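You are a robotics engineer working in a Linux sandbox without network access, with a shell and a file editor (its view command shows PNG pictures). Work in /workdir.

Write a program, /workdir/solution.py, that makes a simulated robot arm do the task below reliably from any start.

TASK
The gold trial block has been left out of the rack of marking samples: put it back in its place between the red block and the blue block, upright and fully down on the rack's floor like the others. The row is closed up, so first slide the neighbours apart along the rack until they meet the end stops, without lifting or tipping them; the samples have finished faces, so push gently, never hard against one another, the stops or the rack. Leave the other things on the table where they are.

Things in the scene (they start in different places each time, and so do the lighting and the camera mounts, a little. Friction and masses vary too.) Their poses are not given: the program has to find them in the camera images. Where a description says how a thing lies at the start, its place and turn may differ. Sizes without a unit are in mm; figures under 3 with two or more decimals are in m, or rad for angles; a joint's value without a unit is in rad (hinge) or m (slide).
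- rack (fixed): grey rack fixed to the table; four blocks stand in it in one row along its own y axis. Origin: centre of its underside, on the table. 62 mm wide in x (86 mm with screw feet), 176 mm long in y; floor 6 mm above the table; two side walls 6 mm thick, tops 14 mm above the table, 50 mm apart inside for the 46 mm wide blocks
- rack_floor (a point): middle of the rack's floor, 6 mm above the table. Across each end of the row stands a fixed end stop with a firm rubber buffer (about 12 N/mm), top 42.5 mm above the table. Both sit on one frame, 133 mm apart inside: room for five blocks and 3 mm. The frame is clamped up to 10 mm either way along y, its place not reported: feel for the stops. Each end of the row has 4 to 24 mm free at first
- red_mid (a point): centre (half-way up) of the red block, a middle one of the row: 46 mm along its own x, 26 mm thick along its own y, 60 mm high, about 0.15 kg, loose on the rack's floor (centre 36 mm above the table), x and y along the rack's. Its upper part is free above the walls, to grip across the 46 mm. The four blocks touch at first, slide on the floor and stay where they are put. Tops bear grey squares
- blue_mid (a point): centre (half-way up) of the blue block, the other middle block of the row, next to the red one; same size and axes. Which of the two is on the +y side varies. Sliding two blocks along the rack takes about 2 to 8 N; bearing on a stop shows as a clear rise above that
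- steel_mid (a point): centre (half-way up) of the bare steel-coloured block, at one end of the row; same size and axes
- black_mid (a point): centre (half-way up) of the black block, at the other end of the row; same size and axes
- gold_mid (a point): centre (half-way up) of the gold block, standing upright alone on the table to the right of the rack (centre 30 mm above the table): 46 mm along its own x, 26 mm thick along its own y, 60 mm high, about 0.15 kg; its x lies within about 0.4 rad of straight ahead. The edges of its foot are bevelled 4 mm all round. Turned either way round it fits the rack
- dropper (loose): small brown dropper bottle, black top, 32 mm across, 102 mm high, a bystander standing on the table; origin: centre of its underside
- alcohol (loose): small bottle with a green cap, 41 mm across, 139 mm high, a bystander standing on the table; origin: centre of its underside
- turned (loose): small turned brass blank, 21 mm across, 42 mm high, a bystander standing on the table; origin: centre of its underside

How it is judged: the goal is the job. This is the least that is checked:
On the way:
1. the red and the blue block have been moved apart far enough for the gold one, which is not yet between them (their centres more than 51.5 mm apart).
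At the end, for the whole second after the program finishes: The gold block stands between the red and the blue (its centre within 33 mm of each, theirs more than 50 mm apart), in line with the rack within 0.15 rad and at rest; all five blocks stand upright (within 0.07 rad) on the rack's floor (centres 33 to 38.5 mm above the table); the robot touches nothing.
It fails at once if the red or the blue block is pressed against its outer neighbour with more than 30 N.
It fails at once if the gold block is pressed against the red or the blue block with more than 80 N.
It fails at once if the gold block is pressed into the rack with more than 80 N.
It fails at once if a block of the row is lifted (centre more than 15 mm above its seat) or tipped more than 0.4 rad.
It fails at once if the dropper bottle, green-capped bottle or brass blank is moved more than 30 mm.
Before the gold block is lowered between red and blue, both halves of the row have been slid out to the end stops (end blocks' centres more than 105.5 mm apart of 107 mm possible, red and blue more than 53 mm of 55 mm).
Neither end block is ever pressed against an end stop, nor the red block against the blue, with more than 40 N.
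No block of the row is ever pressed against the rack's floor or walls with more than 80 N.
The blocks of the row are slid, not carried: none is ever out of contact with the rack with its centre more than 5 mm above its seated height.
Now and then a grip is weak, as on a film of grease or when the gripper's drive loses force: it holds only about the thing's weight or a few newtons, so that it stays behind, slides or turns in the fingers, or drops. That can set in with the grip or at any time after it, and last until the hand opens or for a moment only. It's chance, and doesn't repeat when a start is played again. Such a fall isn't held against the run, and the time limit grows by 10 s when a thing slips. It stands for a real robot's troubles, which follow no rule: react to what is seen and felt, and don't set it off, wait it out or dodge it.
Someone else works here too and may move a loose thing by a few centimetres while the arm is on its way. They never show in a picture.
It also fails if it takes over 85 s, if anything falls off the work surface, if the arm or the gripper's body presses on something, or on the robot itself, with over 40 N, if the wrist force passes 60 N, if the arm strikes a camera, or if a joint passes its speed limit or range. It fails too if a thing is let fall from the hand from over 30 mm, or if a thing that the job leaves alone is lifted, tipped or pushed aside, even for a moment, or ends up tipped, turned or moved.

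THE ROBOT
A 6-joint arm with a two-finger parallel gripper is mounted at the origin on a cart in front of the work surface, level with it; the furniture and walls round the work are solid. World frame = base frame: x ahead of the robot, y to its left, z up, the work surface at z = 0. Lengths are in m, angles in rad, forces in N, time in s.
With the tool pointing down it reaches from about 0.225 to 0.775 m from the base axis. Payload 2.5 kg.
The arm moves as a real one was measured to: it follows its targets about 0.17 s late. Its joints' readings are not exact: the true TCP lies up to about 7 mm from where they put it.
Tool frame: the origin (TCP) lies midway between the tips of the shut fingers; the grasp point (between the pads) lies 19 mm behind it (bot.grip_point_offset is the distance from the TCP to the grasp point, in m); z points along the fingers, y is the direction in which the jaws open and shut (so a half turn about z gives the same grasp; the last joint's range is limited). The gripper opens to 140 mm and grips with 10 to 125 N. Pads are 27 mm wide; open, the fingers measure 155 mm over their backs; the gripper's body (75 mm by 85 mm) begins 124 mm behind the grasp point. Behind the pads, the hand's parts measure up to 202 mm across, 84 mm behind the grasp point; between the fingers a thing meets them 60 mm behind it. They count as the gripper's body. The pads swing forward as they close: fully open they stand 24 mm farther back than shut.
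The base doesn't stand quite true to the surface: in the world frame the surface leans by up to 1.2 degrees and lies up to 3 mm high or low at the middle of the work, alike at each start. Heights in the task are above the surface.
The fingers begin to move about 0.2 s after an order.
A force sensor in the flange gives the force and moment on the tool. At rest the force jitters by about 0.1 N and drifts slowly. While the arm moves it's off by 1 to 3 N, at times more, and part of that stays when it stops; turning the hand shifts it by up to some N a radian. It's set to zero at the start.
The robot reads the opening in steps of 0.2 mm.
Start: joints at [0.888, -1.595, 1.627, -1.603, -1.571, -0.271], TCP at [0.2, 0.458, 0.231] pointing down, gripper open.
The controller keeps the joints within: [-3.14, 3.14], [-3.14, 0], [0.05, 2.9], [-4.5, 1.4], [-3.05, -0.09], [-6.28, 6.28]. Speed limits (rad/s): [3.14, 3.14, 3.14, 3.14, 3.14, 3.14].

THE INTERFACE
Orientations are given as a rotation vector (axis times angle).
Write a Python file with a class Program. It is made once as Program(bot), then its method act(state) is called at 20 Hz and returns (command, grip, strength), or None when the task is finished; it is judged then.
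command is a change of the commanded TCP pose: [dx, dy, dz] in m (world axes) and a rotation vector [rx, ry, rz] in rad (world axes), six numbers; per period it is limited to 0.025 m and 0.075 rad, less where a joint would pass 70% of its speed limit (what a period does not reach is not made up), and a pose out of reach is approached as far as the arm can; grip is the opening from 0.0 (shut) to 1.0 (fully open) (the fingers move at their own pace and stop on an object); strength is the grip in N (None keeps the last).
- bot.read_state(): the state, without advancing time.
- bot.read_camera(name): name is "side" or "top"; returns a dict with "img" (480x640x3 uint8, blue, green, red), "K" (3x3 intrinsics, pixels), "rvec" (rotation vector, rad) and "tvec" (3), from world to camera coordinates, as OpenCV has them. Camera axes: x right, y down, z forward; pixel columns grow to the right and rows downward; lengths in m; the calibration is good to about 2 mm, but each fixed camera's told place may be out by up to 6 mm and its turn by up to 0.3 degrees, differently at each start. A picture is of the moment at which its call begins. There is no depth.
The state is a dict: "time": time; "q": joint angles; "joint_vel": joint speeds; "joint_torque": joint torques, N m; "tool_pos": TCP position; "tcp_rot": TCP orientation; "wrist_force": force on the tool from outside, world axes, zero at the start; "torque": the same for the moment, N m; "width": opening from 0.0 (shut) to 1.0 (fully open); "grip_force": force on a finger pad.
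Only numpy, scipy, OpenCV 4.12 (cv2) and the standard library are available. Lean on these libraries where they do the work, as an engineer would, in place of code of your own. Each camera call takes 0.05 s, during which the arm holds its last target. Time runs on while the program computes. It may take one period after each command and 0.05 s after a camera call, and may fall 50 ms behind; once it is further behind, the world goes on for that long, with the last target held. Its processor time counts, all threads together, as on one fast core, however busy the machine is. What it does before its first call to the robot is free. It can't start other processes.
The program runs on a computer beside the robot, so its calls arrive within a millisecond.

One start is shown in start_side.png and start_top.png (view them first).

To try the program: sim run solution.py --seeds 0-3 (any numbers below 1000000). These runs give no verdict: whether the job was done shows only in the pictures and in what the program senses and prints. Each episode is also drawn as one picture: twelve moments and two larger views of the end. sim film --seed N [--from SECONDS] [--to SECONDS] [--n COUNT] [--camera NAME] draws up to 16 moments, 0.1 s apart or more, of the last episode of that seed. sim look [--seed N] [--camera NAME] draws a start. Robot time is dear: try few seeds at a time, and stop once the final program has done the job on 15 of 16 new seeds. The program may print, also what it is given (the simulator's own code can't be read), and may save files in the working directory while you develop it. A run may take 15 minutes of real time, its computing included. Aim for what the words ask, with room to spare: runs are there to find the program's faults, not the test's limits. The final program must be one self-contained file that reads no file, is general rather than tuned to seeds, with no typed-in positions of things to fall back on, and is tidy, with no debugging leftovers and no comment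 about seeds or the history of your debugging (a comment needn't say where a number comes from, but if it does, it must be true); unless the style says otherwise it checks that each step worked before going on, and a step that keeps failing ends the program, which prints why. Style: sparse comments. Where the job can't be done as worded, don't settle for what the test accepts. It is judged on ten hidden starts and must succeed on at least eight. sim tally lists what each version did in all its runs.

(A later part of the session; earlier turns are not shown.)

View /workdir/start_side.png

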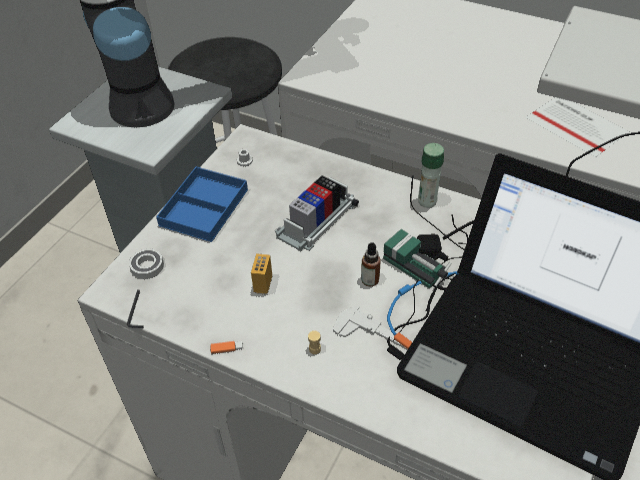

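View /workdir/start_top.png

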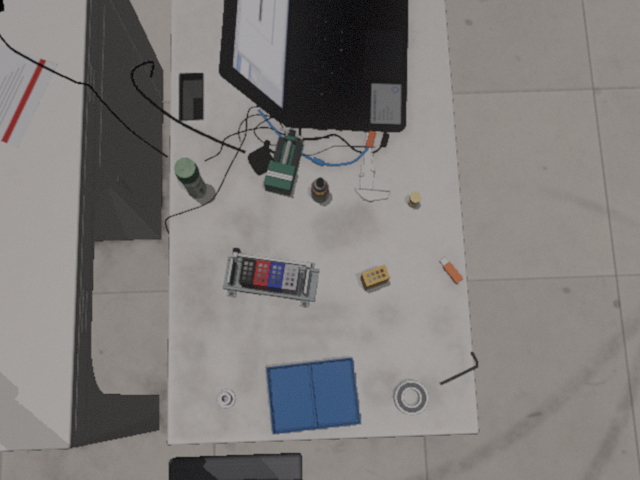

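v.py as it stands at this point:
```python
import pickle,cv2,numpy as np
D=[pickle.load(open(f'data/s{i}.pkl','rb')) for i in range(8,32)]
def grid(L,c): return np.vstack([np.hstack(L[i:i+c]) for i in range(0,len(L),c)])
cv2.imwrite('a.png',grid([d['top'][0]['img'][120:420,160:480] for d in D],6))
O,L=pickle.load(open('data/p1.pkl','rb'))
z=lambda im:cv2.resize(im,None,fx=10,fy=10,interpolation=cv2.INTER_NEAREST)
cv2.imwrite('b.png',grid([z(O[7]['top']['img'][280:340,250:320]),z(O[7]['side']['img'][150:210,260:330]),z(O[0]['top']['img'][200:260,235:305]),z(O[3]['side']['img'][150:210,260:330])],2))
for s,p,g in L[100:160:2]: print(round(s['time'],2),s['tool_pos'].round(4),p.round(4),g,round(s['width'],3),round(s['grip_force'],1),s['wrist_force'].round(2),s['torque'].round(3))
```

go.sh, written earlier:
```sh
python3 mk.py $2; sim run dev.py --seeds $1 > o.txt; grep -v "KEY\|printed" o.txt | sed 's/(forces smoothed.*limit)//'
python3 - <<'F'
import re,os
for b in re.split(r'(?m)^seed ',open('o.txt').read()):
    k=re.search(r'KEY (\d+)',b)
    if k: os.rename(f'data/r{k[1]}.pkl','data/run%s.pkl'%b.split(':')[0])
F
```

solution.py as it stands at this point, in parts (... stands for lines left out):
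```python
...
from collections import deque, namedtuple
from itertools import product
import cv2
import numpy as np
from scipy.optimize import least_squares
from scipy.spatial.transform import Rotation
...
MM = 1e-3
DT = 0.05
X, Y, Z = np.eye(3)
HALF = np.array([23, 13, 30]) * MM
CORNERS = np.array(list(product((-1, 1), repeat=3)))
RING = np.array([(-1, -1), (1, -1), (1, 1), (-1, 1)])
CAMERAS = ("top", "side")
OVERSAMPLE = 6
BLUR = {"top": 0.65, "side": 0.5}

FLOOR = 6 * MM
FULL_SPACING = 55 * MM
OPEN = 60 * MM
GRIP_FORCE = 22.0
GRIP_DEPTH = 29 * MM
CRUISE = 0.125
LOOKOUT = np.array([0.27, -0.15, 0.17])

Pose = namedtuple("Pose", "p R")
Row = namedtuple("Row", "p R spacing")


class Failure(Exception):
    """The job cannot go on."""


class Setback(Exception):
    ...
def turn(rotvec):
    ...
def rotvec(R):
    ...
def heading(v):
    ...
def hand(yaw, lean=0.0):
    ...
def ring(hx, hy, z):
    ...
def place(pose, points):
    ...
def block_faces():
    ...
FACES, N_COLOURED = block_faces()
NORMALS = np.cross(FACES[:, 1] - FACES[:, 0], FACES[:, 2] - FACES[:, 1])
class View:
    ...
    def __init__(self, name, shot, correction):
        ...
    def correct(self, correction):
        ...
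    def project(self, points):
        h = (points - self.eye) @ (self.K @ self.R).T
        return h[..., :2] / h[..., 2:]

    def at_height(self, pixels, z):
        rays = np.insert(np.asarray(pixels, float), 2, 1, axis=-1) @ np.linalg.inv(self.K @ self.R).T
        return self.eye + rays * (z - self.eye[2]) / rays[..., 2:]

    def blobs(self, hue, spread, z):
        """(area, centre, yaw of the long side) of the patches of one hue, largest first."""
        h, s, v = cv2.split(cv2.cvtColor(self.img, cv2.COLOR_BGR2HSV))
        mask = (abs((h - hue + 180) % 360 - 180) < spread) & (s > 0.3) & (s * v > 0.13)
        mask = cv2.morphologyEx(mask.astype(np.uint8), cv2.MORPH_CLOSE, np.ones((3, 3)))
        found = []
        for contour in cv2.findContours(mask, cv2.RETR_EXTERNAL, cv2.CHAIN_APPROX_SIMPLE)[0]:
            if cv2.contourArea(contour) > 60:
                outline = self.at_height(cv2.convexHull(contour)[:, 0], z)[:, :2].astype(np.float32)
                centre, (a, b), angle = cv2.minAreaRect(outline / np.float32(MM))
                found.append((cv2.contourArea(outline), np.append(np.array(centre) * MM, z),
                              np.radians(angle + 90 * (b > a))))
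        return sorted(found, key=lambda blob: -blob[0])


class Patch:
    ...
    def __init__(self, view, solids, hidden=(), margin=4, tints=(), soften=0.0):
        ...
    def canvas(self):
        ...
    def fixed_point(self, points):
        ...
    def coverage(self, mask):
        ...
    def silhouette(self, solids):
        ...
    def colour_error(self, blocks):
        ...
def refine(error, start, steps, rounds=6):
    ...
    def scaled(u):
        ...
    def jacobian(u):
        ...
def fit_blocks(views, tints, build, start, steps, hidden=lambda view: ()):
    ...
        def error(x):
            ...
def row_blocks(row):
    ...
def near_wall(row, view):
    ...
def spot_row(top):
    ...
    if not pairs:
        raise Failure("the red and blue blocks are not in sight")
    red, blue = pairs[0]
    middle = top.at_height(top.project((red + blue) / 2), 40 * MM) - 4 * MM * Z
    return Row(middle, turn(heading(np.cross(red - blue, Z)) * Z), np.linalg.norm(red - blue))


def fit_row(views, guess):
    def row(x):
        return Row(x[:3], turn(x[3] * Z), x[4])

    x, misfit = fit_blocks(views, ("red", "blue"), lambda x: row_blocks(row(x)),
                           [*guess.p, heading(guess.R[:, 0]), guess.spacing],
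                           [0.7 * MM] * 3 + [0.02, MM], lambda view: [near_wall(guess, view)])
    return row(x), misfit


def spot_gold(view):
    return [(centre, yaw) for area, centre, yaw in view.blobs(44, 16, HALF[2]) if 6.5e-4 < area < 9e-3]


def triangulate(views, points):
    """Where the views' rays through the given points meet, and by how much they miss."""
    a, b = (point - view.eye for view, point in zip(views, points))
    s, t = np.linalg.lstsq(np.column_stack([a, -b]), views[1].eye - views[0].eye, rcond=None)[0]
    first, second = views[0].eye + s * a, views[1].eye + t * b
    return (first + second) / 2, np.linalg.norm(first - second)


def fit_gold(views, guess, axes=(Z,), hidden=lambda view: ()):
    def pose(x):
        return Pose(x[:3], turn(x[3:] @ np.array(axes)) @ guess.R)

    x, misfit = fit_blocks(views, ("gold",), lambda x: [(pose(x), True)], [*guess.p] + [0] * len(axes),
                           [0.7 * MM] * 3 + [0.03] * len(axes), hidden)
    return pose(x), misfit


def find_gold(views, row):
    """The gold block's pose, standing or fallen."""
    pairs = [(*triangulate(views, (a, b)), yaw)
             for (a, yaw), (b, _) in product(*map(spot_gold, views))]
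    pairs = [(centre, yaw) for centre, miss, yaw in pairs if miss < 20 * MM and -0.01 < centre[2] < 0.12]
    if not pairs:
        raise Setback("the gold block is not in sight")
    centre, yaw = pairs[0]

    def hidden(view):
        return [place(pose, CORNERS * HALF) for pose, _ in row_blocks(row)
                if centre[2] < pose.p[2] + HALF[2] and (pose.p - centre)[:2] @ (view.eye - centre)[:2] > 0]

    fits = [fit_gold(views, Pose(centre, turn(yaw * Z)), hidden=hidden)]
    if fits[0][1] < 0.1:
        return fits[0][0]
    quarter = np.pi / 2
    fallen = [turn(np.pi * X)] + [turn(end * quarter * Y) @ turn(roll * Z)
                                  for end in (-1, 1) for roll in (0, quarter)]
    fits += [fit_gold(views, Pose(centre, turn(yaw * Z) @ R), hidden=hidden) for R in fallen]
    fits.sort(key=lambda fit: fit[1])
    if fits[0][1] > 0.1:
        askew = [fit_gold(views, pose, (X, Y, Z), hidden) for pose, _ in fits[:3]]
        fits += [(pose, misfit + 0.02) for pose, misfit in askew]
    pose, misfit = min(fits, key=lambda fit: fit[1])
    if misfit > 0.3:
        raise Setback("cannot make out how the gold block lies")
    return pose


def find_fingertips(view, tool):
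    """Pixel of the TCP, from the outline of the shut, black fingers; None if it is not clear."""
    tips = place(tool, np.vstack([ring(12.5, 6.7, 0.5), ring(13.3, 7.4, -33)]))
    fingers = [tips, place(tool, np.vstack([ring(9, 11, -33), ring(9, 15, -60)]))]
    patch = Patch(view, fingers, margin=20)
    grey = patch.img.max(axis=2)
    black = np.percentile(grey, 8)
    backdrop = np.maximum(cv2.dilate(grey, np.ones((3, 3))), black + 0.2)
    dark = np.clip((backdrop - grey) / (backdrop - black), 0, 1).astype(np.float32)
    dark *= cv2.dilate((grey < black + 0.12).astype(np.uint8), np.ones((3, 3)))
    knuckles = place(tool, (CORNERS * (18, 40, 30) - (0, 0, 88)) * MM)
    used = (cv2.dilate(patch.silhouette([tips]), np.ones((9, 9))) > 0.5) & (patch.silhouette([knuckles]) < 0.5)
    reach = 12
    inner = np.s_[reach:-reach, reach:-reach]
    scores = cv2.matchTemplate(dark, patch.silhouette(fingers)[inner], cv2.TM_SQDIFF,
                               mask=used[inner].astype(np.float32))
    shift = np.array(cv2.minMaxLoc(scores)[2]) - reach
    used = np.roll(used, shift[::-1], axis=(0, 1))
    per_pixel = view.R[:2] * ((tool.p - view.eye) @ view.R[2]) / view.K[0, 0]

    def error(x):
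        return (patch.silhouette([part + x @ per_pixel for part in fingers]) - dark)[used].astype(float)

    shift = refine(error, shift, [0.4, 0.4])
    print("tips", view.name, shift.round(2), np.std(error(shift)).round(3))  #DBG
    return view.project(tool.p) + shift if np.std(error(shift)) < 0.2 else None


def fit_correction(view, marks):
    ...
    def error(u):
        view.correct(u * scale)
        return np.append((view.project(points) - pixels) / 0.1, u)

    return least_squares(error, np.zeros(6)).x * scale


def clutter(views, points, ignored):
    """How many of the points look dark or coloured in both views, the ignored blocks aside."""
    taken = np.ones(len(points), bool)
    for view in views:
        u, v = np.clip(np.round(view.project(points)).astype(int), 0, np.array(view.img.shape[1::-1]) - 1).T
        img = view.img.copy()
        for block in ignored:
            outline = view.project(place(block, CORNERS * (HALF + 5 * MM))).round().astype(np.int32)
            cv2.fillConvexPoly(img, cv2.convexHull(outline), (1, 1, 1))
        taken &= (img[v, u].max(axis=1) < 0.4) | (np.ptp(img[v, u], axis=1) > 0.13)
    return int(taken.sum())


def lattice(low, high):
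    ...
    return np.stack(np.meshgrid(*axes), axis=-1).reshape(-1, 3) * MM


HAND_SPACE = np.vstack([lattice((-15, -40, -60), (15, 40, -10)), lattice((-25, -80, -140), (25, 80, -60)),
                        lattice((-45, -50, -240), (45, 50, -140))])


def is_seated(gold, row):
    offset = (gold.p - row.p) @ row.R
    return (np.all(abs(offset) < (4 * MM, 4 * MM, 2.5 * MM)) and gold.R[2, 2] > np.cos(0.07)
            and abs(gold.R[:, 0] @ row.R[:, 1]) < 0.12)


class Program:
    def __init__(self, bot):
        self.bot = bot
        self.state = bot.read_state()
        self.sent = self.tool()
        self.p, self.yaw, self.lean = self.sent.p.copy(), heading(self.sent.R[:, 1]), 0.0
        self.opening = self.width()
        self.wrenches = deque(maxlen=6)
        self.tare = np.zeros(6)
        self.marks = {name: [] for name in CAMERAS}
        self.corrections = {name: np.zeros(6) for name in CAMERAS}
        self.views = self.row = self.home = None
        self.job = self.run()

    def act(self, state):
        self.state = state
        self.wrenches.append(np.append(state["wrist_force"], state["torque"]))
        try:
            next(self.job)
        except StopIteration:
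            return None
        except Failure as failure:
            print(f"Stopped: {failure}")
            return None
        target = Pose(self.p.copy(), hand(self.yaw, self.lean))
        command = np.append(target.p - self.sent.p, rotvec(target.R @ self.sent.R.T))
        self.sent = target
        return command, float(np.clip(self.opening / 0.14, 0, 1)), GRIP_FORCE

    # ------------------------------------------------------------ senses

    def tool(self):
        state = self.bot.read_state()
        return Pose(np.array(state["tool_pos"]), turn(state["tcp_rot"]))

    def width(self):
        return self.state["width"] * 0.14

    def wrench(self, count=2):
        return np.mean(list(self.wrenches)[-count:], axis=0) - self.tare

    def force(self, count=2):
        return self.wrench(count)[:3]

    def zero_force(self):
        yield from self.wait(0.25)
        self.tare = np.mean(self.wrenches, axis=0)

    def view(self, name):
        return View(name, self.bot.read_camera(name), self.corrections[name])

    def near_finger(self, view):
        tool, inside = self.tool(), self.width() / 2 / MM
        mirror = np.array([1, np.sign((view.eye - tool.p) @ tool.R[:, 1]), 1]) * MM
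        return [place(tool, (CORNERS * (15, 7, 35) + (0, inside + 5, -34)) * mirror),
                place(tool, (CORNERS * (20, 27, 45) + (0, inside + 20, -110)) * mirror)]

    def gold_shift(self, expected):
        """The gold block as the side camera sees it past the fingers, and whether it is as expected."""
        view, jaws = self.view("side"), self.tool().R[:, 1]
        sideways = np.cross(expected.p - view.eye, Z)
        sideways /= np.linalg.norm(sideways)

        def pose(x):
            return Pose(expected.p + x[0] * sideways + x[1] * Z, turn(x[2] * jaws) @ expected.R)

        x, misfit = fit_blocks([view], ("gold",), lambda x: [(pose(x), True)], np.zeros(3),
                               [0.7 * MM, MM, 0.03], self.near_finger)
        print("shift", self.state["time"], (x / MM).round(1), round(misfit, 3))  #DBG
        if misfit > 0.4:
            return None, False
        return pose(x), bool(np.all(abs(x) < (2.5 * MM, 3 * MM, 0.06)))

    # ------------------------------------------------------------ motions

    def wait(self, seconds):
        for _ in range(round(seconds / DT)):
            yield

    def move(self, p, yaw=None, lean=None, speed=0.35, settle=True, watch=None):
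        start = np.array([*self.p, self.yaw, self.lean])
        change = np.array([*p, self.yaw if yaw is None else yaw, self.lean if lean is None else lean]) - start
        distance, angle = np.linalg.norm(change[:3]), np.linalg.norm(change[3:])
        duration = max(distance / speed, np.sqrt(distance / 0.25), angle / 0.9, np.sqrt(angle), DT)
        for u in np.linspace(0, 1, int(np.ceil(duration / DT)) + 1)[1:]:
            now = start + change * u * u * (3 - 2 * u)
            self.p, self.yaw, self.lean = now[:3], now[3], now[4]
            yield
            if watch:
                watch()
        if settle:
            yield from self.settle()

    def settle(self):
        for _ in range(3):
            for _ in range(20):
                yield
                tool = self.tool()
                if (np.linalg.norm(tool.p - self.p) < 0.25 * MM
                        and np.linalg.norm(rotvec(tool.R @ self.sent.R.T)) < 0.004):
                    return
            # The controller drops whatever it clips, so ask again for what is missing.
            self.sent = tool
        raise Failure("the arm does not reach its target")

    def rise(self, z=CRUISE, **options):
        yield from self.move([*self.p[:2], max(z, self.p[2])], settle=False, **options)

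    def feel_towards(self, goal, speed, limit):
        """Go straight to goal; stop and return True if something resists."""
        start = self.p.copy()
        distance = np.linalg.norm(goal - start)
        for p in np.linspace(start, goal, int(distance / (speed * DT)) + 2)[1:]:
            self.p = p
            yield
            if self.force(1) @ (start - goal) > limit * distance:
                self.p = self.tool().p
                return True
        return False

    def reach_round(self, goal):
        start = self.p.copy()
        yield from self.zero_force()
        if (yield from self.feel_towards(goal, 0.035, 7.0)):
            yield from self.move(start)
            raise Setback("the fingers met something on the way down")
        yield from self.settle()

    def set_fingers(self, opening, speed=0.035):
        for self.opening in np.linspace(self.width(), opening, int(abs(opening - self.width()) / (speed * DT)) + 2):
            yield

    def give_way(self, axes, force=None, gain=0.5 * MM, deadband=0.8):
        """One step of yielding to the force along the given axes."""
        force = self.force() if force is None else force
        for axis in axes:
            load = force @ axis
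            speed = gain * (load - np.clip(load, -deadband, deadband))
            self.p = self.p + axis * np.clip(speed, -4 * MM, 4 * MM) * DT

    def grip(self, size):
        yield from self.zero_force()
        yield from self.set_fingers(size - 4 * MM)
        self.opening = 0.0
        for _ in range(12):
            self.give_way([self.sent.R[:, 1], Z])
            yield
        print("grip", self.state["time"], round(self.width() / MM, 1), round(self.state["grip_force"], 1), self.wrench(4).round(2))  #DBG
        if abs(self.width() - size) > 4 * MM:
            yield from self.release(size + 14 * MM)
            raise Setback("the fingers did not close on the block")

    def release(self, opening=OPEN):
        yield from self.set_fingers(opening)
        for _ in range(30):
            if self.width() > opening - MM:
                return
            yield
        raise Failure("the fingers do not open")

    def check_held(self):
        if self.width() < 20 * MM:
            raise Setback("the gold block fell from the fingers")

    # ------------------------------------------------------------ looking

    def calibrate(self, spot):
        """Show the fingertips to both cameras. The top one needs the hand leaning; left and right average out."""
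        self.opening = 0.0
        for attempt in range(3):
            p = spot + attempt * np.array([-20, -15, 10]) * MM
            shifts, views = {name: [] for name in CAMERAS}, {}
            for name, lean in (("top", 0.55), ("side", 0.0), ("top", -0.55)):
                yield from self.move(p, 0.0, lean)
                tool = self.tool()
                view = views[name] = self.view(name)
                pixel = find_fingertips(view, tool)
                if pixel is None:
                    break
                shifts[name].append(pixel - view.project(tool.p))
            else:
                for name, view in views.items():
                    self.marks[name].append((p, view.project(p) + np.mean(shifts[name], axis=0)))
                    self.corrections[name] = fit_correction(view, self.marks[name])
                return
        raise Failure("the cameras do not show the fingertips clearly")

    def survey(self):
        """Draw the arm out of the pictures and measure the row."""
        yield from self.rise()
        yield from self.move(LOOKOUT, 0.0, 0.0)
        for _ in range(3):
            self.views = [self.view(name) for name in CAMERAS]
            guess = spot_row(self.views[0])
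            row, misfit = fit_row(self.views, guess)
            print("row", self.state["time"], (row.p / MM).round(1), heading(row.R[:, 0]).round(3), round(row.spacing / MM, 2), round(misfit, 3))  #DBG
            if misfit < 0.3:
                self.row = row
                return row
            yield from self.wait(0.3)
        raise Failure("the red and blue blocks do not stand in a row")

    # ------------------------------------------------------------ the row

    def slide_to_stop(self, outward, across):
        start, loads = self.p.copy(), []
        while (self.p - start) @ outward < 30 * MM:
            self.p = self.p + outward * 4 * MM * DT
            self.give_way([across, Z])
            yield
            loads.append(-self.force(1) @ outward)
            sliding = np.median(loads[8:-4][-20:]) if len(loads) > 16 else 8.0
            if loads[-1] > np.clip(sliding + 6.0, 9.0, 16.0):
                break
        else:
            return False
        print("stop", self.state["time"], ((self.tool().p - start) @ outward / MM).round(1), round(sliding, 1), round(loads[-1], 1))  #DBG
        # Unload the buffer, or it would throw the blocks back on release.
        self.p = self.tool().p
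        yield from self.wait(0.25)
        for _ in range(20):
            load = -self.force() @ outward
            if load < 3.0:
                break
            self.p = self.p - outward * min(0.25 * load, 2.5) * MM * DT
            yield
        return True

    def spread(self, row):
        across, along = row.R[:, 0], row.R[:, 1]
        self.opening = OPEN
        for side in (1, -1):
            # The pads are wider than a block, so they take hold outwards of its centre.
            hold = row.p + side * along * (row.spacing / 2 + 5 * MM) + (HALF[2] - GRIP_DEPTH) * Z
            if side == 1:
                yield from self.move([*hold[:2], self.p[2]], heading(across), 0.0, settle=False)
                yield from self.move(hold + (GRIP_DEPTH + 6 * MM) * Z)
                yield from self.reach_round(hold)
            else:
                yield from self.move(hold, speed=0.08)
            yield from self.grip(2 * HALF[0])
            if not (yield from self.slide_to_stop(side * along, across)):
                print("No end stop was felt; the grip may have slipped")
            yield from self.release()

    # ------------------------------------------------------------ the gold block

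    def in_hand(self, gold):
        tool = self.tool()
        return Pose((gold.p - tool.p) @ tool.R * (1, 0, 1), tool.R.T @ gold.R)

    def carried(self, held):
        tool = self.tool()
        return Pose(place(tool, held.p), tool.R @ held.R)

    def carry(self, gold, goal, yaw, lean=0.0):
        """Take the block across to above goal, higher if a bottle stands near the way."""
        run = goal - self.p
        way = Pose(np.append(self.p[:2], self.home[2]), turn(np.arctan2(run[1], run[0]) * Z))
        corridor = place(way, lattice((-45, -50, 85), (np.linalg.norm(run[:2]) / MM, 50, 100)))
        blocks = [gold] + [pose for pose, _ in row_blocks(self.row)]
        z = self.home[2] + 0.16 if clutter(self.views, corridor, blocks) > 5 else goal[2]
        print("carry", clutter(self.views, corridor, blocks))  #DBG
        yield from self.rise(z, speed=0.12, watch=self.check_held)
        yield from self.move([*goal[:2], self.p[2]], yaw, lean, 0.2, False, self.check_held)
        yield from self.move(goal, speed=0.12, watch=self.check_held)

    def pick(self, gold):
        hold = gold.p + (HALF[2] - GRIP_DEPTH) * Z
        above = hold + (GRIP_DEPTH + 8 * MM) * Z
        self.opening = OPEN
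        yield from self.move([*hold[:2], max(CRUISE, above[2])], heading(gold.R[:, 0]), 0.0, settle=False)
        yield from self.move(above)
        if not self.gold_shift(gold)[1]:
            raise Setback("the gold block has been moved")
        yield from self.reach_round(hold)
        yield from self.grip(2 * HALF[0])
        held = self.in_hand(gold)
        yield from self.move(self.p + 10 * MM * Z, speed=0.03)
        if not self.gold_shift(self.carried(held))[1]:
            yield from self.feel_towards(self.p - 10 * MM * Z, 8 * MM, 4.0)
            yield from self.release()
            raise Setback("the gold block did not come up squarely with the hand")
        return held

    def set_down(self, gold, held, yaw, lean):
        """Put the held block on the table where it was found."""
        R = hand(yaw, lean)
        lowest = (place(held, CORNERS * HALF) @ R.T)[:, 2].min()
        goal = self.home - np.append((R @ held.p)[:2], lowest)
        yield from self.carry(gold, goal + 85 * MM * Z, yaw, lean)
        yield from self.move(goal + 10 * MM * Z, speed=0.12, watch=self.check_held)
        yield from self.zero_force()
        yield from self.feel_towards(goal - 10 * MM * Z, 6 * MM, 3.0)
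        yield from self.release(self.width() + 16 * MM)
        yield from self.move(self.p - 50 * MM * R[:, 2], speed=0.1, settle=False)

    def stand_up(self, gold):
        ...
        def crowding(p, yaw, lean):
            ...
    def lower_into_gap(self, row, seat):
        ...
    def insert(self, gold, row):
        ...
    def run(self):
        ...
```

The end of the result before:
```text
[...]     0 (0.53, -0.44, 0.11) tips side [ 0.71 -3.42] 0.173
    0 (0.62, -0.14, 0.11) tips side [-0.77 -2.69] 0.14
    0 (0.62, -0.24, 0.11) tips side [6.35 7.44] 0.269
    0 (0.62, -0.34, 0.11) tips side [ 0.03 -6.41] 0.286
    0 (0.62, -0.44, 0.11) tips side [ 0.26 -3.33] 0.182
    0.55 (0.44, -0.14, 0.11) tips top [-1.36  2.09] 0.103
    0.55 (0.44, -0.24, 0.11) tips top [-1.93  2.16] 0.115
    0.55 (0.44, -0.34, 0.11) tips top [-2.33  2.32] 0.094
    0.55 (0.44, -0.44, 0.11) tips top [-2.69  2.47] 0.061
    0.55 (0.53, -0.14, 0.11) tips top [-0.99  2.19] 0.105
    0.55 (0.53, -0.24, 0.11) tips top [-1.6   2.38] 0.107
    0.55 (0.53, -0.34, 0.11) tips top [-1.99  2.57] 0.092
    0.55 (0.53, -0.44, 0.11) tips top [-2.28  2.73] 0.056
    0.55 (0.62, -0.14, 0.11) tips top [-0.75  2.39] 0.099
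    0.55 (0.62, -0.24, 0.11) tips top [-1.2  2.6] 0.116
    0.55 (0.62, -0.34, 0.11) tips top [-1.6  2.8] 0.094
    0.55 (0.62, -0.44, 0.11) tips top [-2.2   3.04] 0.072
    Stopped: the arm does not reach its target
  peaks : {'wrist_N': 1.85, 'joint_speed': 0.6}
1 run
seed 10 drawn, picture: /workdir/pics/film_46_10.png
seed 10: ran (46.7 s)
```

```bash
cd /workdir; cp data/run10.pkl data/grid10.pkl; cp data/run0.pkl data/grid0.pkl; cat > v.py <<'E'
import pickle,sys,cv2,numpy as np
from solution import *
L,S=pickle.load(open(f'data/grid10.pkl','rb'))
r=[]
for n,sh,c,st in S:
        u,v=View(n,sh,c).project(st['tool_pos']).astype(int)
        r.append(cv2.resize(sh['img'][v-25:v+25,u-25:u+25],None,fx=4,fy=4,interpolation=0))
while len(r)%9:r.append(r[0]*0)
cv2.imwrite('a.png',np.vstack([np.hstack(r[i:i+9]) for i in range(0,len(r),9)]))
E
python3 v.py
```

View /workdir/a.png

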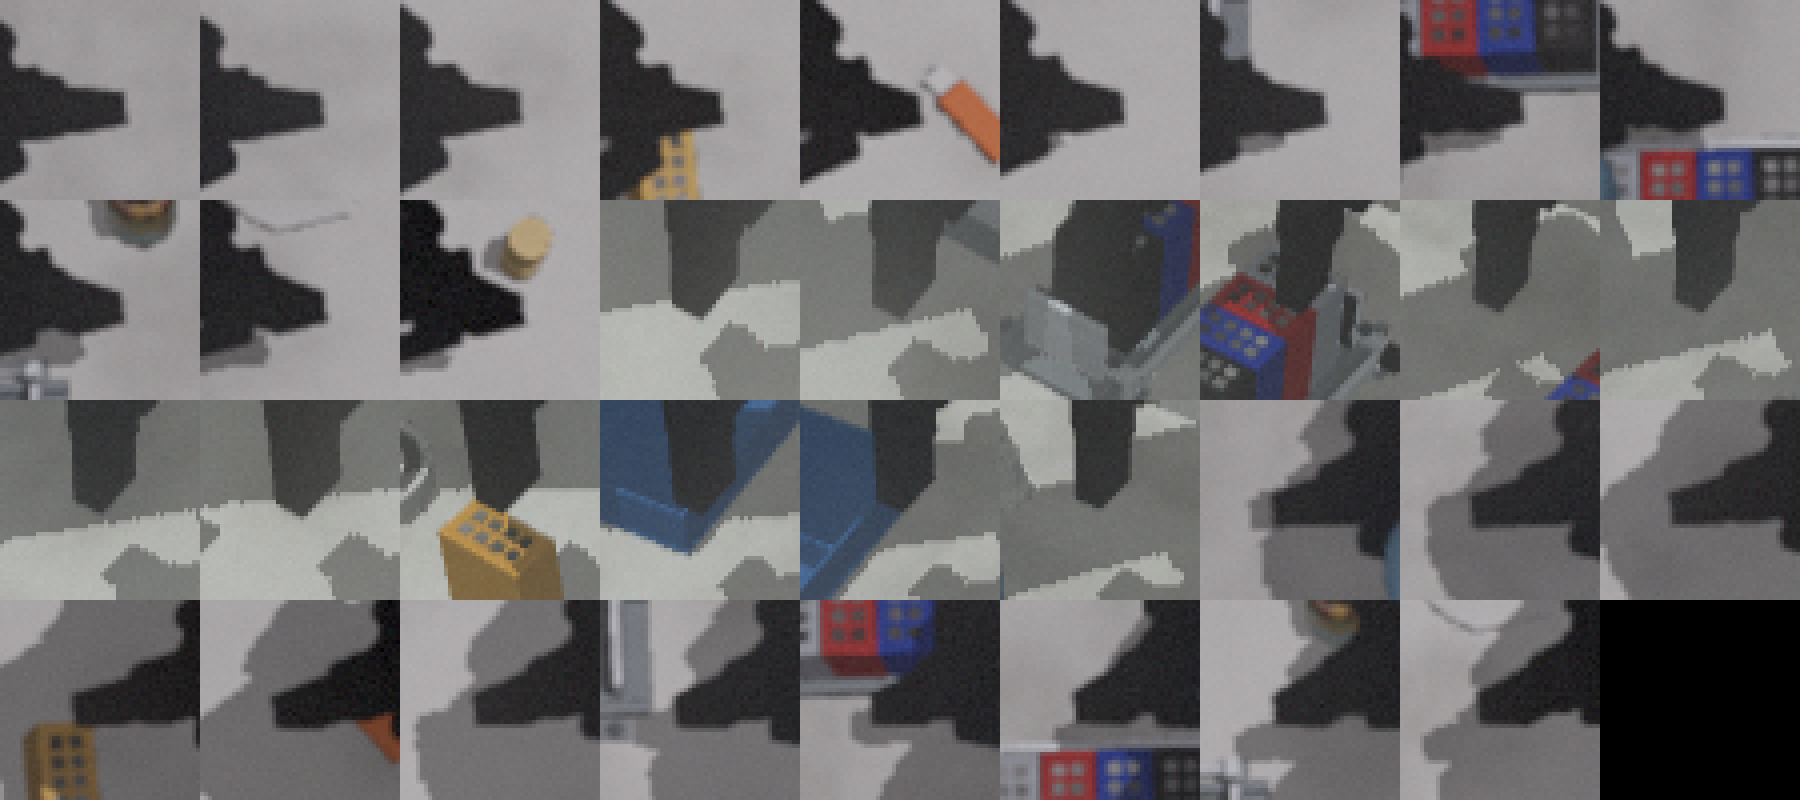

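```bash
cd /workdir; cat > v.py <<'E'
import pickle,sys,cv2,numpy as np
from solution import *
np.set_printoptions(precision=4,suppress=True)
U=[]
for i in range(32):
    d=pickle.load(open(f'data/s{i}.pkl','rb'))
    V=[View(n,d[n][0],np.zeros(6)) for n in CAMERAS]
    a,yaw=spot_gold(V[0])[0]
    p,_=fit_gold(V[:1],Pose(a,turn(yaw*Z)))
    b=spot_gold(V[1])[0][0]
    q,m=fit_gold(V[1:],Pose(b,p.R),(X,Y));U.append([*q.R[:2,2],m])
U=np.array(U);print(np.median(U,0),U.std(0),U[:,2].max())
for k in(2,3):
  L,S=pickle.load(open(f'data/run{k}.pkl','rb'))
  for n,sh,c,st in S:
    if n=='side' and st['time']>32 and st['tool_pos'][0]>.3:
        v=View(n,sh,c);R=turn(st['tcp_rot']);p=st['tool_pos']-(0,0,.001 if st['width']<.35 else .038)
        P=Program.__new__(Program);P.state=st;P.tool=lambda:Pose(st['tool_pos'],R)
        q,m=fit_gold([v],Pose(p,turn(heading(R[:,1])*Z)),(X,Y),P.near_finger);print(k,st['time'],q.R[:2,2],m)
E
python3 v.py
```

```text
[-0.0227  0.0002  0.0391] [0.0039 0.0059 0.0096] 0.06393136011439884
2 32.9167 [-0.0251  0.0014] 0.045132077168900636
2 36.8667 [-0.0125 -0.0009] 0.05216689602775172
2 39.5667 [-0.009   0.0202] 0.05929707818033939
3 32.6917 [-0.0261  0.01  ] 0.05844291375333787
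3 36.5417 [-0.0229 -0.002 ] 0.07280343163511283
3 38.4917 [-0.0195  0.0114] 0.05717987414364456
```

```bash
cd /workdir; python3 - <<'E'
s=open('solution.py').read()
def cut(a,b,new):
    global s
    i=s.index(a);j=s.index(b,i) if b else len(s);s=s[:i]+new+s[j:]
def rep(a,b):
    global s
    assert a in s,a
    s=s.replace(a,b)
cut("FLOOR = ","Pose = named",'''FULL_SPACING = 55 * MM
OPEN = 60 * MM
GRIP_FORCE = 22.0
GRIP_DEPTH = 29 * MM
SENSOR_TO_PADS = 0.335
CRUISE = 0.12
CARRY = 0.145
LOOKOUT = np.array([0.27, -0.15, 0.17])  # TCP with the arm out of both cameras' way

''')
cut("def fit_row(","def spot_gold",'''def fit_row(views):
    guess = spot_row(views[0])

    def row(x):
        return Row(x[:3], guess.R @ turn([0, x[3], x[4]]), x[5])

    x, misfit = fit_blocks(views, ("red", "blue"), lambda x: row_blocks(row(x)), [*guess.p, 0, 0, guess.spacing],
                           [0.7 * MM] * 3 + [0.02, 0.02, MM], lambda view: [near_wall(guess, view)])
    print("row", (x[:3] / MM).round(1), x[3].round(3), heading(row(x).R[:, 0]).round(3), round(x[5] / MM, 2), round(misfit, 3))  #DBG
    return row(x) if misfit < 0.25 else None


def blocks_in_front(row, view, gold):
    """The blocks of the row that stand between a camera and the gold block."""
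    front = []
    for block, _ in row_blocks(row):
        corners = (place(gold, CORNERS * HALF) - block.p) @ block.R
        gaps = np.array([corners.min(axis=0), -corners.max(axis=0)]) - HALF
        side, axis = np.unravel_index(gaps.argmax(), gaps.shape)
        if (1 - 2 * side) * (view.eye - block.p) @ block.R[:, axis] < HALF[axis]:
            front.append(place(block, CORNERS * HALF))
    return front


''')
cut("def fit_gold(","def find_gold",'''def fit_gold(views, row, guess, axes):
    def pose(x):
        return Pose(x[:3], turn(x[3:] @ np.array(axes)) @ guess.R)

    x, misfit = fit_blocks(views, ("gold",), lambda x: [(pose(x), True)], [*guess.p] + [0] * len(axes),
                           [0.7 * MM] * 3 + [0.03] * len(axes), lambda view: blocks_in_front(row, view, guess))
    return pose(x), misfit


''')
cut("    pairs = [(*triangulate","def find_fingertips",'''    above, aside = map(spot_gold, views)
    sightings = [(*triangulate(views, (a, b)), yaw) for (a, yaw), (b, _) in product(above, aside)]
    sightings = [(centre, yaw) for centre, miss, yaw in sightings if miss < 20 * MM and -0.01 < centre[2] < 0.12]
    sightings += [(centre, yaw) for centre, yaw in above if np.linalg.norm(centre - row.p) < 0.15]
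    if not sightings:
        raise Setback("the gold block is not in sight")
    centre, yaw = sightings[0]
    standing = [Pose(centre, turn(yaw * Z)), Pose(centre, turn((yaw + np.pi / 2) * Z))]
    if np.linalg.norm(centre - row.p) < 35 * MM:
        standing.insert(0, Pose(row.p, row.R))
    fits = []
    for guess in standing:
        fits.append(fit_gold(views, row, guess, (X, Y, Z)))
        if fits[-1][1] < 0.1:
            return fits[-1][0]
    fallen = [turn(np.pi * X)] + [turn(end * np.pi / 2 * Y) @ turn(roll * Z)
                                  for end in (-1, 1) for roll in (0, np.pi / 2)]
    fits += [fit_gold(views, row, Pose(centre, turn((yaw + across) * Z) @ R), (Z,))
             for R in fallen for across in (0, np.pi / 2)]
    fits.sort(key=lambda fit: fit[1])
    pose, misfit = min((fit_gold(views, row, pose, (X, Y, Z)) for pose, _ in fits[:3]), key=lambda fit: fit[1])
    print("fits", np.round([f[1] for f in fits], 2), misfit)  #DBG
    if misfit > 0.3:
        raise Setback("cannot make out how the gold block lies")
    return pose


''')
cut("    black = np.percentile(grey, 8)","    knuckles =",'''
    def darkness(black):
        backdrop = np.maximum(cv2.dilate(grey, np.ones((3, 3))), black + 0.2)
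        near_black = cv2.erode(grey, np.ones((3, 3))) < black + 0.12
        return (np.clip((backdrop - grey) / (backdrop - black), 0, 1) * near_black).astype(np.float32)

''')
rep('''    scores = cv2.matchTemplate(dark, patch.silhouette(fingers)[inner], cv2.TM_SQDIFF,
                               mask=used[inner].astype(np.float32))
''','''    outline = patch.silhouette(fingers)
    scores = cv2.matchTemplate(darkness(np.percentile(grey, 10)), outline[inner], cv2.TM_SQDIFF,
                               mask=used[inner].astype(np.float32))
''')
rep('''    used = np.roll(used, shift[::-1], axis=(0, 1))
''','''    used, outline = (np.roll(mask, shift[::-1], axis=(0, 1)) for mask in (used, outline))
    dark = darkness(np.median(grey[used & (outline > 0.99)]))
''')
cut("def clutter(","def is_seated",'''def lattice(low, high, step=5):
    axes = [np.arange(a, b + 1, step) for a, b in zip(low, high)]
    return np.stack(np.meshgrid(*axes), axis=-1).reshape(-1, 3) * MM


def plain_spots(views, near):
    """Places near a point where both cameras would see the fingers against a light backdrop, best first."""
    spots = np.append(near[:2], CRUISE) + lattice((-105, -75, 0), (0, 75, 0), 15)
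    surround = lattice((-20, -25, -10), (20, 25, 25))

    def cost(spot):
        dark = sum(np.mean(view.colours(spot + surround).max(axis=1) < 0.5) for view in views)
        return np.linalg.norm((spot - near)[:2]) + dark

    return sorted(spots[np.linalg.norm(spots[:, :2], axis=1) < 0.68], key=cost)


def crowding(views, row, gold, tool, opening):
    """How much of the room a hand pose needs is taken by the rack or by things seen in both views."""
    half = np.vstack([lattice((-15, opening / 2 / MM, -60), (15, opening / 2 / MM + 10, 0)),
                      lattice((-25, 0, -140), (25, 80, -65)), lattice((-45, 0, -240), (45, 50, -140))])
    points = place(tool, np.vstack([half, half * (1, -1, 1)]))
    x, y, z = ((points - row.p) @ row.R / MM).T
    rack = (abs(x) < 26) & (abs(y) < 78) & (z < 32) | (abs(x) < 46) & (abs(y) < 100) & (z < -16)
    things = np.any(abs((points - gold.p) @ gold.R) > HALF + 15 * MM, axis=1)
    for view in views:
        colours = view.colours(points)
        things &= (colours.max(axis=1) < 0.35) | (np.ptp(colours, axis=1) > 0.13)
    wrist_reach = np.linalg.norm(place(tool, -0.44 * Z)[:2])
    return np.sum(rack | things) + 1000 * (not 0.3 < wrist_reach < 0.8)


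''')
rep("    def blobs(self",'''    def colours(self, points):
        u, v = np.clip(self.project(points).round().astype(int), 0, np.array(self.img.shape[1::-1]) - 1).T
        return self.img[v, u]

    def blobs(self''')
rep("def ring(",'''def sideways_tilt(R, yaw):
    """How far a block leans about the horizontal axis along yaw, signed as in hand()."""
    _, left, up = R[:, 2] @ turn(yaw * Z)
    return np.arctan2(left, up)


def ring(''')
cut("    def force(self","    def zero_force",'''    def force(self, count=2):
        """Force on the fingers; its sideways part is read from the moment, which is less noisy."""
        wrench, axis = self.wrench(count), self.sent.R[:, 2]
        return (wrench[:3] @ axis) * axis + np.cross(wrench[3:], axis) / SENSOR_TO_PADS

''')
cut("        def pose(x):\n            return Pose(expected","    # ------------------------------------------------------------ motions",'''        hidden = self.near_finger(view) + blocks_in_front(self.row, view, expected)

        def pose(x):
            return Pose(expected.p + x[0] * sideways + x[1] * Z, turn(sum(x[2:]) * jaws) @ expected.R)

        def fit(start):
            return fit_blocks([view], ("gold",), lambda x: [(pose(x), True)], start,
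                              [0.7 * MM, MM, 0.03][:len(start)], lambda _: hidden)

        x, misfit = fit([0, 0])
        if misfit > 0.12:
            # One view hardly tells a tilt from a slide, so either must explain the picture much better.
            other = min(map(fit, ([0, -10 * MM], [0, -22 * MM], [*x, 0])), key=lambda result: result[1])
            if other[1] < 0.6 * misfit:
                x, misfit = other
        print("shift", self.state["time"], (x / MM).round(1).tolist(), round(misfit, 3))  #DBG
        if misfit > 0.5:
            return None, False
        return pose(x), bool(np.all(abs(x) < (3 * MM, 4.5 * MM, 0.07)[:len(x)]))

''')
cut("    def give_way","    def grip(",'''    def give_way(self, *axes):
        """One step of yielding to the force along the given axes."""
        for axis in axes:
            load, deadband = self.force() @ axis, 0.3 + 0.6 * abs(axis[2])
            speed = 0.6 * MM * (load - np.clip(load, -deadband, deadband))
            self.p = self.p + axis * np.clip(speed, -4 * MM, 4 * MM) * DT

''')
rep("self.give_way([self.sent.R[:, 1], Z])","self.give_way(self.sent.R[:, 1], Z)")
rep("def calibrate(self, spot):","def calibrate(self, near):")
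rep('''        for attempt in range(3):
            p = spot + attempt * np.array([-20, -15, 10]) * MM
''','''        spots = plain_spots(self.views, near)
        yield from self.rise()
        if self.p[2] > CRUISE + 0.05:
            yield from self.move([*spots[0][:2], self.p[2]], 0.0, 0.0, 0.45, settle=False)
        for _ in range(3):
            p = spots[0]
            spots = [spot for spot in spots if np.linalg.norm(spot - p) > 35 * MM]
''')
cut("            guess = spot_row(self.views[0])","            yield from self.wait(0.3)",'''            self.row = fit_row(self.views)
            if self.row:
                return
''')
cut("    def slide_to_stop","    # ------------------------------------------------------------ the gold",'''    def slide_to_stop(self, outward, across):
        """Returns the distance slid, or None if no stop was felt."""
        start, loads = self.p.copy(), []
        while (self.p - start) @ outward < 31 * MM:
            self.p = self.p + outward * 7 * MM * DT
            self.give_way(across, Z)
            yield
            loads.append(-self.force(1) @ outward)
            sliding = np.median(loads[6:-8]) if len(loads) > 16 else 4.5
            if loads[-1] > np.clip(sliding + 6.0, 9.0, 14.0):
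                break
        else:
            return None
        # Unload the buffer, or it would throw the blocks back on release.
        self.p = self.tool().p
        yield from self.wait(0.3)
        for _ in range(20):
            load = -self.force() @ outward
            if load < 3.5:
                break
            self.p = self.p - outward * min(0.25 * load, 2.5) * MM * DT
            yield
        print("stop", self.state["time"], ((self.tool().p - start) @ outward / MM).round(1), round(sliding, 1), round(loads[-1], 1))  #DBG
        return (self.tool().p - start) @ outward

    def slide_halves(self, offsets):
        """Slide the given halves outwards; returns where the hand felt each middle block come to its stop."""
        row, ends = self.row, {}
        across, along = row.R[:, 0], row.R[:, 1]
        self.opening = OPEN
        for side, offset in offsets.items():
            block = row.p + side * along * row.spacing / 2
            hold = block + side * along * offset + (HALF[2] - GRIP_DEPTH) * Z
            if self.p[2] > hold[2] + GRIP_DEPTH:
                yield from self.move([*hold[:2], CRUISE], heading(across), 0.0, settle=False)
                yield from self.move(hold + (GRIP_DEPTH + 7 * MM) * Z)
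                yield from self.reach_round(hold)
            else:
                yield from self.move(hold, speed=0.08)
            yield from self.grip(2 * HALF[0])
            distance = yield from self.slide_to_stop(side * along, across)
            if distance is not None:
                ends[side] = block + side * along * distance
            self.holds[side] = self.p.copy()
            yield from self.release()
        return ends

    def open_row(self):
        # The pads are wider than a block, so in a closed row they take hold outwards of its centre.
        offsets = {1: 5 * MM, -1: 5 * MM}
        for _ in range(5):
            try:
                ends = yield from self.slide_halves(offsets)
            except Setback as setback:
                print(f"Trying again: {setback}")
                ends = {}
            print("felt", len(ends) == 2 and np.linalg.norm(ends[1] - ends[-1]).round(4))  #DBG
            if len(ends) == 2 and abs(np.linalg.norm(ends[1] - ends[-1]) - FULL_SPACING) < 1.2 * MM:
                return
            yield from self.survey()
            row = self.row
            if is_open(row):
                return
            print("Trying again: the row is not open to its stops")
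            lag = {side: side * (end - row.p) @ row.R[:, 1] - row.spacing / 2 for side, end in ends.items()}
            sides = [side for side in (1, -1) if abs(lag.get(side, side in offsets)) > 1.2 * MM] or (1, -1)
            # A middle block that stayed behind is gripped clear of the end block, which is at its stop.
            inwards = max(2 * HALF[1] + 2.5 * MM - row.spacing, -2.5 * MM)
            offsets = {side: 5 * MM if side in offsets and side not in ends else inwards for side in sides}
        raise Failure("the row does not open to its end stops")

''')
cut("    def carry(self","    def pick(",'''    def carry(self, goal, yaw, lean=0.0):
        yield from self.rise(CARRY, speed=0.15, watch=self.check_held)
        yield from self.move([*goal[:2], self.p[2]], yaw, lean, 0.25, watch=self.check_held)

''')
cut("    def set_down(",None,'''    def set_down(self, held, yaw, lean):
        """Put the held block on the table where it was found."""
        R = hand(yaw, lean)
        lowest = (place(held, CORNERS * HALF) @ R.T)[:, 2].min()
        goal = self.home - np.append((R @ held.p)[:2], lowest)
        yield from self.carry(goal, yaw, lean)
        yield from self.move(goal + 35 * MM * Z, speed=0.15, watch=self.check_held)
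        yield from self.zero_force()
        if not (yield from self.feel_towards(goal + 5 * MM * Z, 35 * MM, 4.5)):
            yield from self.feel_towards(goal - 15 * MM * Z, 7 * MM, 3.5)
        yield from self.release(self.width() + 16 * MM)
        yield from self.move(self.p - 50 * MM * R[:, 2], speed=0.1, settle=False)

    def stand_up(self, gold):
        """Turn a fallen block upright about the jaw axis or, if there is no room to, move it into the open."""
        hold = np.append(gold.p[:2], max(gold.p[2], self.home[2] + 13 * MM))
        options = []
        for axis in np.argsort(abs(gold.R[2]))[:2]:
            yaw, size = heading(gold.R[:, axis]), 2 * HALF[axis]
            options.append((40, size, yaw, 0.0, 0.0))
            if axis < 2 and abs(gold.R[2, axis]) < 0.3:
                tilt = sideways_tilt(gold.R, yaw)
                for swing in (-np.pi / 2, np.pi / 2) if abs(tilt) > 2.0 else (tilt,):
                    options += [(axis, size, yaw, swing * share, swing) for share in (0.5, 0.33)]

        def cost(p, size, yaw, lean):
            return crowding(self.views, self.row, gold, Pose(p, hand(yaw, lean)), size + 14 * MM)

        options.sort(key=lambda option: option[0] + cost(hold, *option[1:4]))
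        _, size, yaw, lean, swing = options[self.failed_reaches % len(options)]
        end_yaw = min([yaw, *np.radians(np.arange(-180, 181, 30))],
                      key=lambda end: cost(self.home + HALF[2] * Z, size, end, lean - swing) + 2 * abs(end - yaw))
        print("stand", self.state["time"], np.round([size, yaw, swing, lean, end_yaw], 3), [cost(hold, *o[1:4]) for o in options], cost(self.home + HALF[2] * Z, size, end_yaw, lean - swing))  #DBG
        start = hold - 48 * MM * hand(yaw, lean)[:, 2]
        self.opening = size + 14 * MM
        yield from self.move([*start[:2], max(CRUISE, start[2])], yaw, lean, settle=False)
        yield from self.move(start)
        self.failed_reaches += 1
        yield from self.reach_round(hold)
        yield from self.grip(size)
        self.failed_reaches = 0
        yield from self.set_down(self.in_hand(gold), end_yaw, lean - swing)

    def lower_until_borne(self, seat):
        """Go down, giving way sideways, slowly where the foot, the pads or the floor may touch."""
        across, along = self.row.R[:, 0], self.row.R[:, 1]
        ledges = ((2 * HALF[2] - 3 * MM, 2 * HALF[2]), (GRIP_DEPTH - 3 * MM, GRIP_DEPTH - MM), (-1, 4 * MM))
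        pressed = borne = 0
        clearance = 0.0
        while pressed < 30 and borne < 4 and self.p[2] > seat[2] - 7 * MM:
            force, height = self.force(), self.p[2] - seat[2]
            careful = np.linalg.norm(force) > 3.0 or any(low < height < high + 4 * MM for low, high in ledges)
            self.p = self.p - Z * (6 if careful else 30) * MM * np.clip((7.0 - force[2]) / 5.0, -0.5, 1) * DT
            self.give_way(across, along)
            # Having brushed a neighbour, go on towards the middle of the gap.
            if abs(force @ along) > 0.5 and height > GRIP_DEPTH:
                clearance = np.sign(force @ along) * 0.7 * MM
            step = np.clip(clearance, -2 * MM * DT, 2 * MM * DT)
            self.p, clearance = self.p + step * along, clearance - step
            pressed += force[2] > 5.0
            borne = borne + 1 if force[2] > 5.0 and np.linalg.norm(force[:2]) < 1.5 else 0
            yield
            self.check_held()

    def lower_into_gap(self, seat):
        """Returns whether the block got down to the rack's floor."""
        yield from self.zero_force()
        for nudge in (0.0, 1.3, -2.6, 3.9, -5.2):
            if nudge:
                yield from self.move(self.p + 3 * MM * Z, speed=0.02, settle=False)
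                yield from self.wait(0.2)
                yield from self.move(self.p + nudge * MM * self.row.R[:, 1], speed=0.01, settle=False)
            yield from self.lower_until_borne(seat)
            print("down", self.state["time"], ((self.tool().p - seat) @ self.row.R / MM).round(2), self.force().round(1))  #DBG
            if self.tool().p[2] < seat[2] + 3.5 * MM or self.gold_shift(Pose(self.row.p, self.row.R))[1]:
                return True
        return False

    def insert(self, gold):
        row = self.row
        across, yaw = row.R[:, 0], heading(row.R[:, 0])
        held = yield from self.pick(gold)
        seat = row.p - hand(yaw) @ held.p
        # Where the hand held the neighbours gives the row's centre line better than the cameras do.
        seat += across * ((np.mean(list(self.holds.values()), axis=0) - seat) @ across)
        yield from self.carry(seat, yaw)
        seen, square = self.gold_shift(self.carried(held))
        if square:
            yield from self.move(seat + (2 * HALF[2] + 12 * MM) * Z, speed=0.08, watch=self.check_held)
            if (yield from self.lower_into_gap(seat)):
                yield from self.release()
                return
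            yield from self.rise(seat[2] + 2 * HALF[2], speed=0.05)
            yield from self.carry(seat, yaw)
            seen, _ = self.gold_shift(self.carried(held))
        held = self.in_hand(seen) if seen else held
        yield from self.set_down(held, yaw, -sideways_tilt(hand(yaw) @ held.R, yaw))
        raise Setback("the gold block stuck in the gap" if square else "the gold block shifted in the fingers")

    # ------------------------------------------------------------ the job

    def run(self):
        self.views = [self.view(name) for name in CAMERAS]
        sightings = spot_gold(self.views[0])
        if not sightings:
            raise Failure("the gold block is not in sight")
        yield from self.calibrate(spot_row(self.views[0]).p)
        for view in self.views:
            view.correct(self.corrections[view.name])
        self.row = fit_row(self.views)
        if not self.row:
            yield from self.survey()
        yield from self.open_row()
        yield from self.calibrate(sightings[0][0])

        trouble = "it is not seen to be seated"
        for _ in range(9):
            yield from self.survey()
            try:
                gold = find_gold(self.views, self.row)
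                print("gold", self.state["time"], (gold.p / MM).round(1), gold.R[:, 2].round(3), heading(gold.R[:, 0]).round(3), ((gold.p - self.row.p) @ self.row.R / MM).round(1))  #DBG
                if is_seated(gold, self.row):
                    print("The gold block is back in its place")
                    return
                if self.home is None:
                    self.home = gold.p - HALF[2] * Z
                if gold.R[2, 2] < np.cos(0.12):
                    yield from self.stand_up(gold)
                elif is_open(self.row) or np.linalg.norm((gold.p - self.row.p)[:2]) < 70 * MM:
                    yield from self.insert(gold)
                else:
                    yield from self.open_row()
            except Setback as setback:
                trouble = str(setback)
                print(f"Trying again: {trouble}")
        raise Failure(f"the gold block could not be put back ({trouble})")
''')
rep("self.home = gold.p - HALF[2] * Z","self.home = gold.p - HALF[np.argmax(abs(gold.R[2]))] * Z")
rep("def is_seated(",'''def is_open(row):
    return row.spacing > FULL_SPACING - 1.2 * MM


def is_seated(''')
rep("        self.job = self.run()","        self.holds = {}\n        self.failed_reaches = 0\n        self.job = self.run()")
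open('solution.py','w').write(s)
E
bash go.sh 0-3 | grep -v tips
```

```text
seed 0: ran (6.9 s)
  peaks : {'wrist_N': 2.63, 'joint_speed': 0.51}
    Stopped: the arm does not reach its target
seed 1: ran (81.84 s, 2.54 s of it while the program computed)
  peaks : {'wrist_N': 11.03, 'joint_speed': 0.52}
    row [ 601.8 -111.6   37.2] 0.001 0.226 26.48 0.049
    grip 12.05 45.1 23.8 [ 2.05 -0.23 -0.63  0.06 -0.83  0.01]
    grip 19.8 45.5 21.7 [ 0.93 -0.32  0.07 -0.01 -0.32 -0.  ]
    stop 22.9 16.1 1.0 9.8
    felt False
    row [ 601.1 -113.5   37.2] -0.006 0.223 54.36 0.049
    row [ 601.2 -113.5   37.6] -0.0 0.226 54.48 0.053
    gold 32.2417 [ 576.1 -329.3   31.8] [-0.02   0.008  1.   ] -1.223 [ -72.8 -204.6   -5.8]
    shift 34.7167 [-0.3, 0.7] 0.092
    grip 37.8667 45.1 22.1 [ 0.4  -0.21  0.42 -0.14 -0.15  0.01]
    shift 38.6667 [-0.2, 2.3] 0.241
    shift 41.475 [0.1, -1.2] 0.061
    down 48.325 [ 0.14 -1.02  1.06] [-1.6  0.6 10.2]
    row [ 601.3 -113.3   37.7] -0.004 0.226 54.64 0.055
    gold 51.225 [ 601.9 -115.8   37.8] [-0.029  0.086  0.996] 0.237 [ 0.1 -2.6  0.1]
    shift 53.5083 [-0.3, -0.3] 0.124
    grip 56.75 45.5 21.7 [ 0.51 -0.01  1.09  0.09 -0.29 -0.03]
    shift 58.25 [-1.2, -0.6] 0.253
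    shift 59.475 [0.2, 0.0] 0.063
    down 64.475 [ 0.96 -1.91 28.33] [0.6 1.1 6.4]
    shift 64.475 [-0.1, 19.0] 0.253
    down 66.6 [ 1.44 -1.46 28.08] [0.8 1.1 6.4]
    shift 66.6 [0.5, 19.5] 0.248
    down 68.725 [ 1.85 -3.56 28.27] [0.7 1.  6.3]
    shift 68.725 [0.6, 17.8] 0.257
    down 75.3 [ 0.35 -1.49  0.01] [-0.7  0.1  8.1]
    row [ 600.1 -113.6   39.3] 0.147 0.313 54.08 0.178
    fits [0.13 0.27 0.27 0.29 0.39 0.4  0.4  0.41 0.42 0.45 0.49 0.51 0.61] 0.12882708780640487
    gold 78.95 [ 602.1 -114.1   37.8] [-0.03   0.055  0.998] 0.231 [ 1.9 -1.  -1.2]
    The gold block is back in its place
seed 2: ran (27.08 s, 0.13 s of it while the program computed)
  peaks : {'wrist_N': 11.94, 'joint_speed': 0.54}
    row [ 518.2 -100.8   36.2] -0.031 -0.206 26.47 0.056
    grip 10.9833 45.5 21.7 [ 0.52 -0.18 -0.47 -0.1  -0.33 -0.01]
    stop 14.6333 19.2 1.1 9.4
    grip 17.8333 45.5 21.7 [ 0.56 -0.26 -0.52 -0.09 -0.32 -0.  ]
    stop 20.2333 10.0 0.8 10.6
    felt 0.0556
seed 3: ran (6.95 s)
  peaks : {'wrist_N': 2.62, 'joint_speed': 0.53}; upsets: ['gold was moved 25 mm at 2.3 s']
    Stopped: the arm does not reach its target
seed 0 drawn, picture: /workdir/pics/film_50_0.png
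seed 1 drawn, picture: /workdir/pics/film_50_1.png
seed 2 drawn, picture: /workdir/pics/film_50_2.png
seed 3 drawn, picture: /workdir/pics/film_50_3.png
4 run
```

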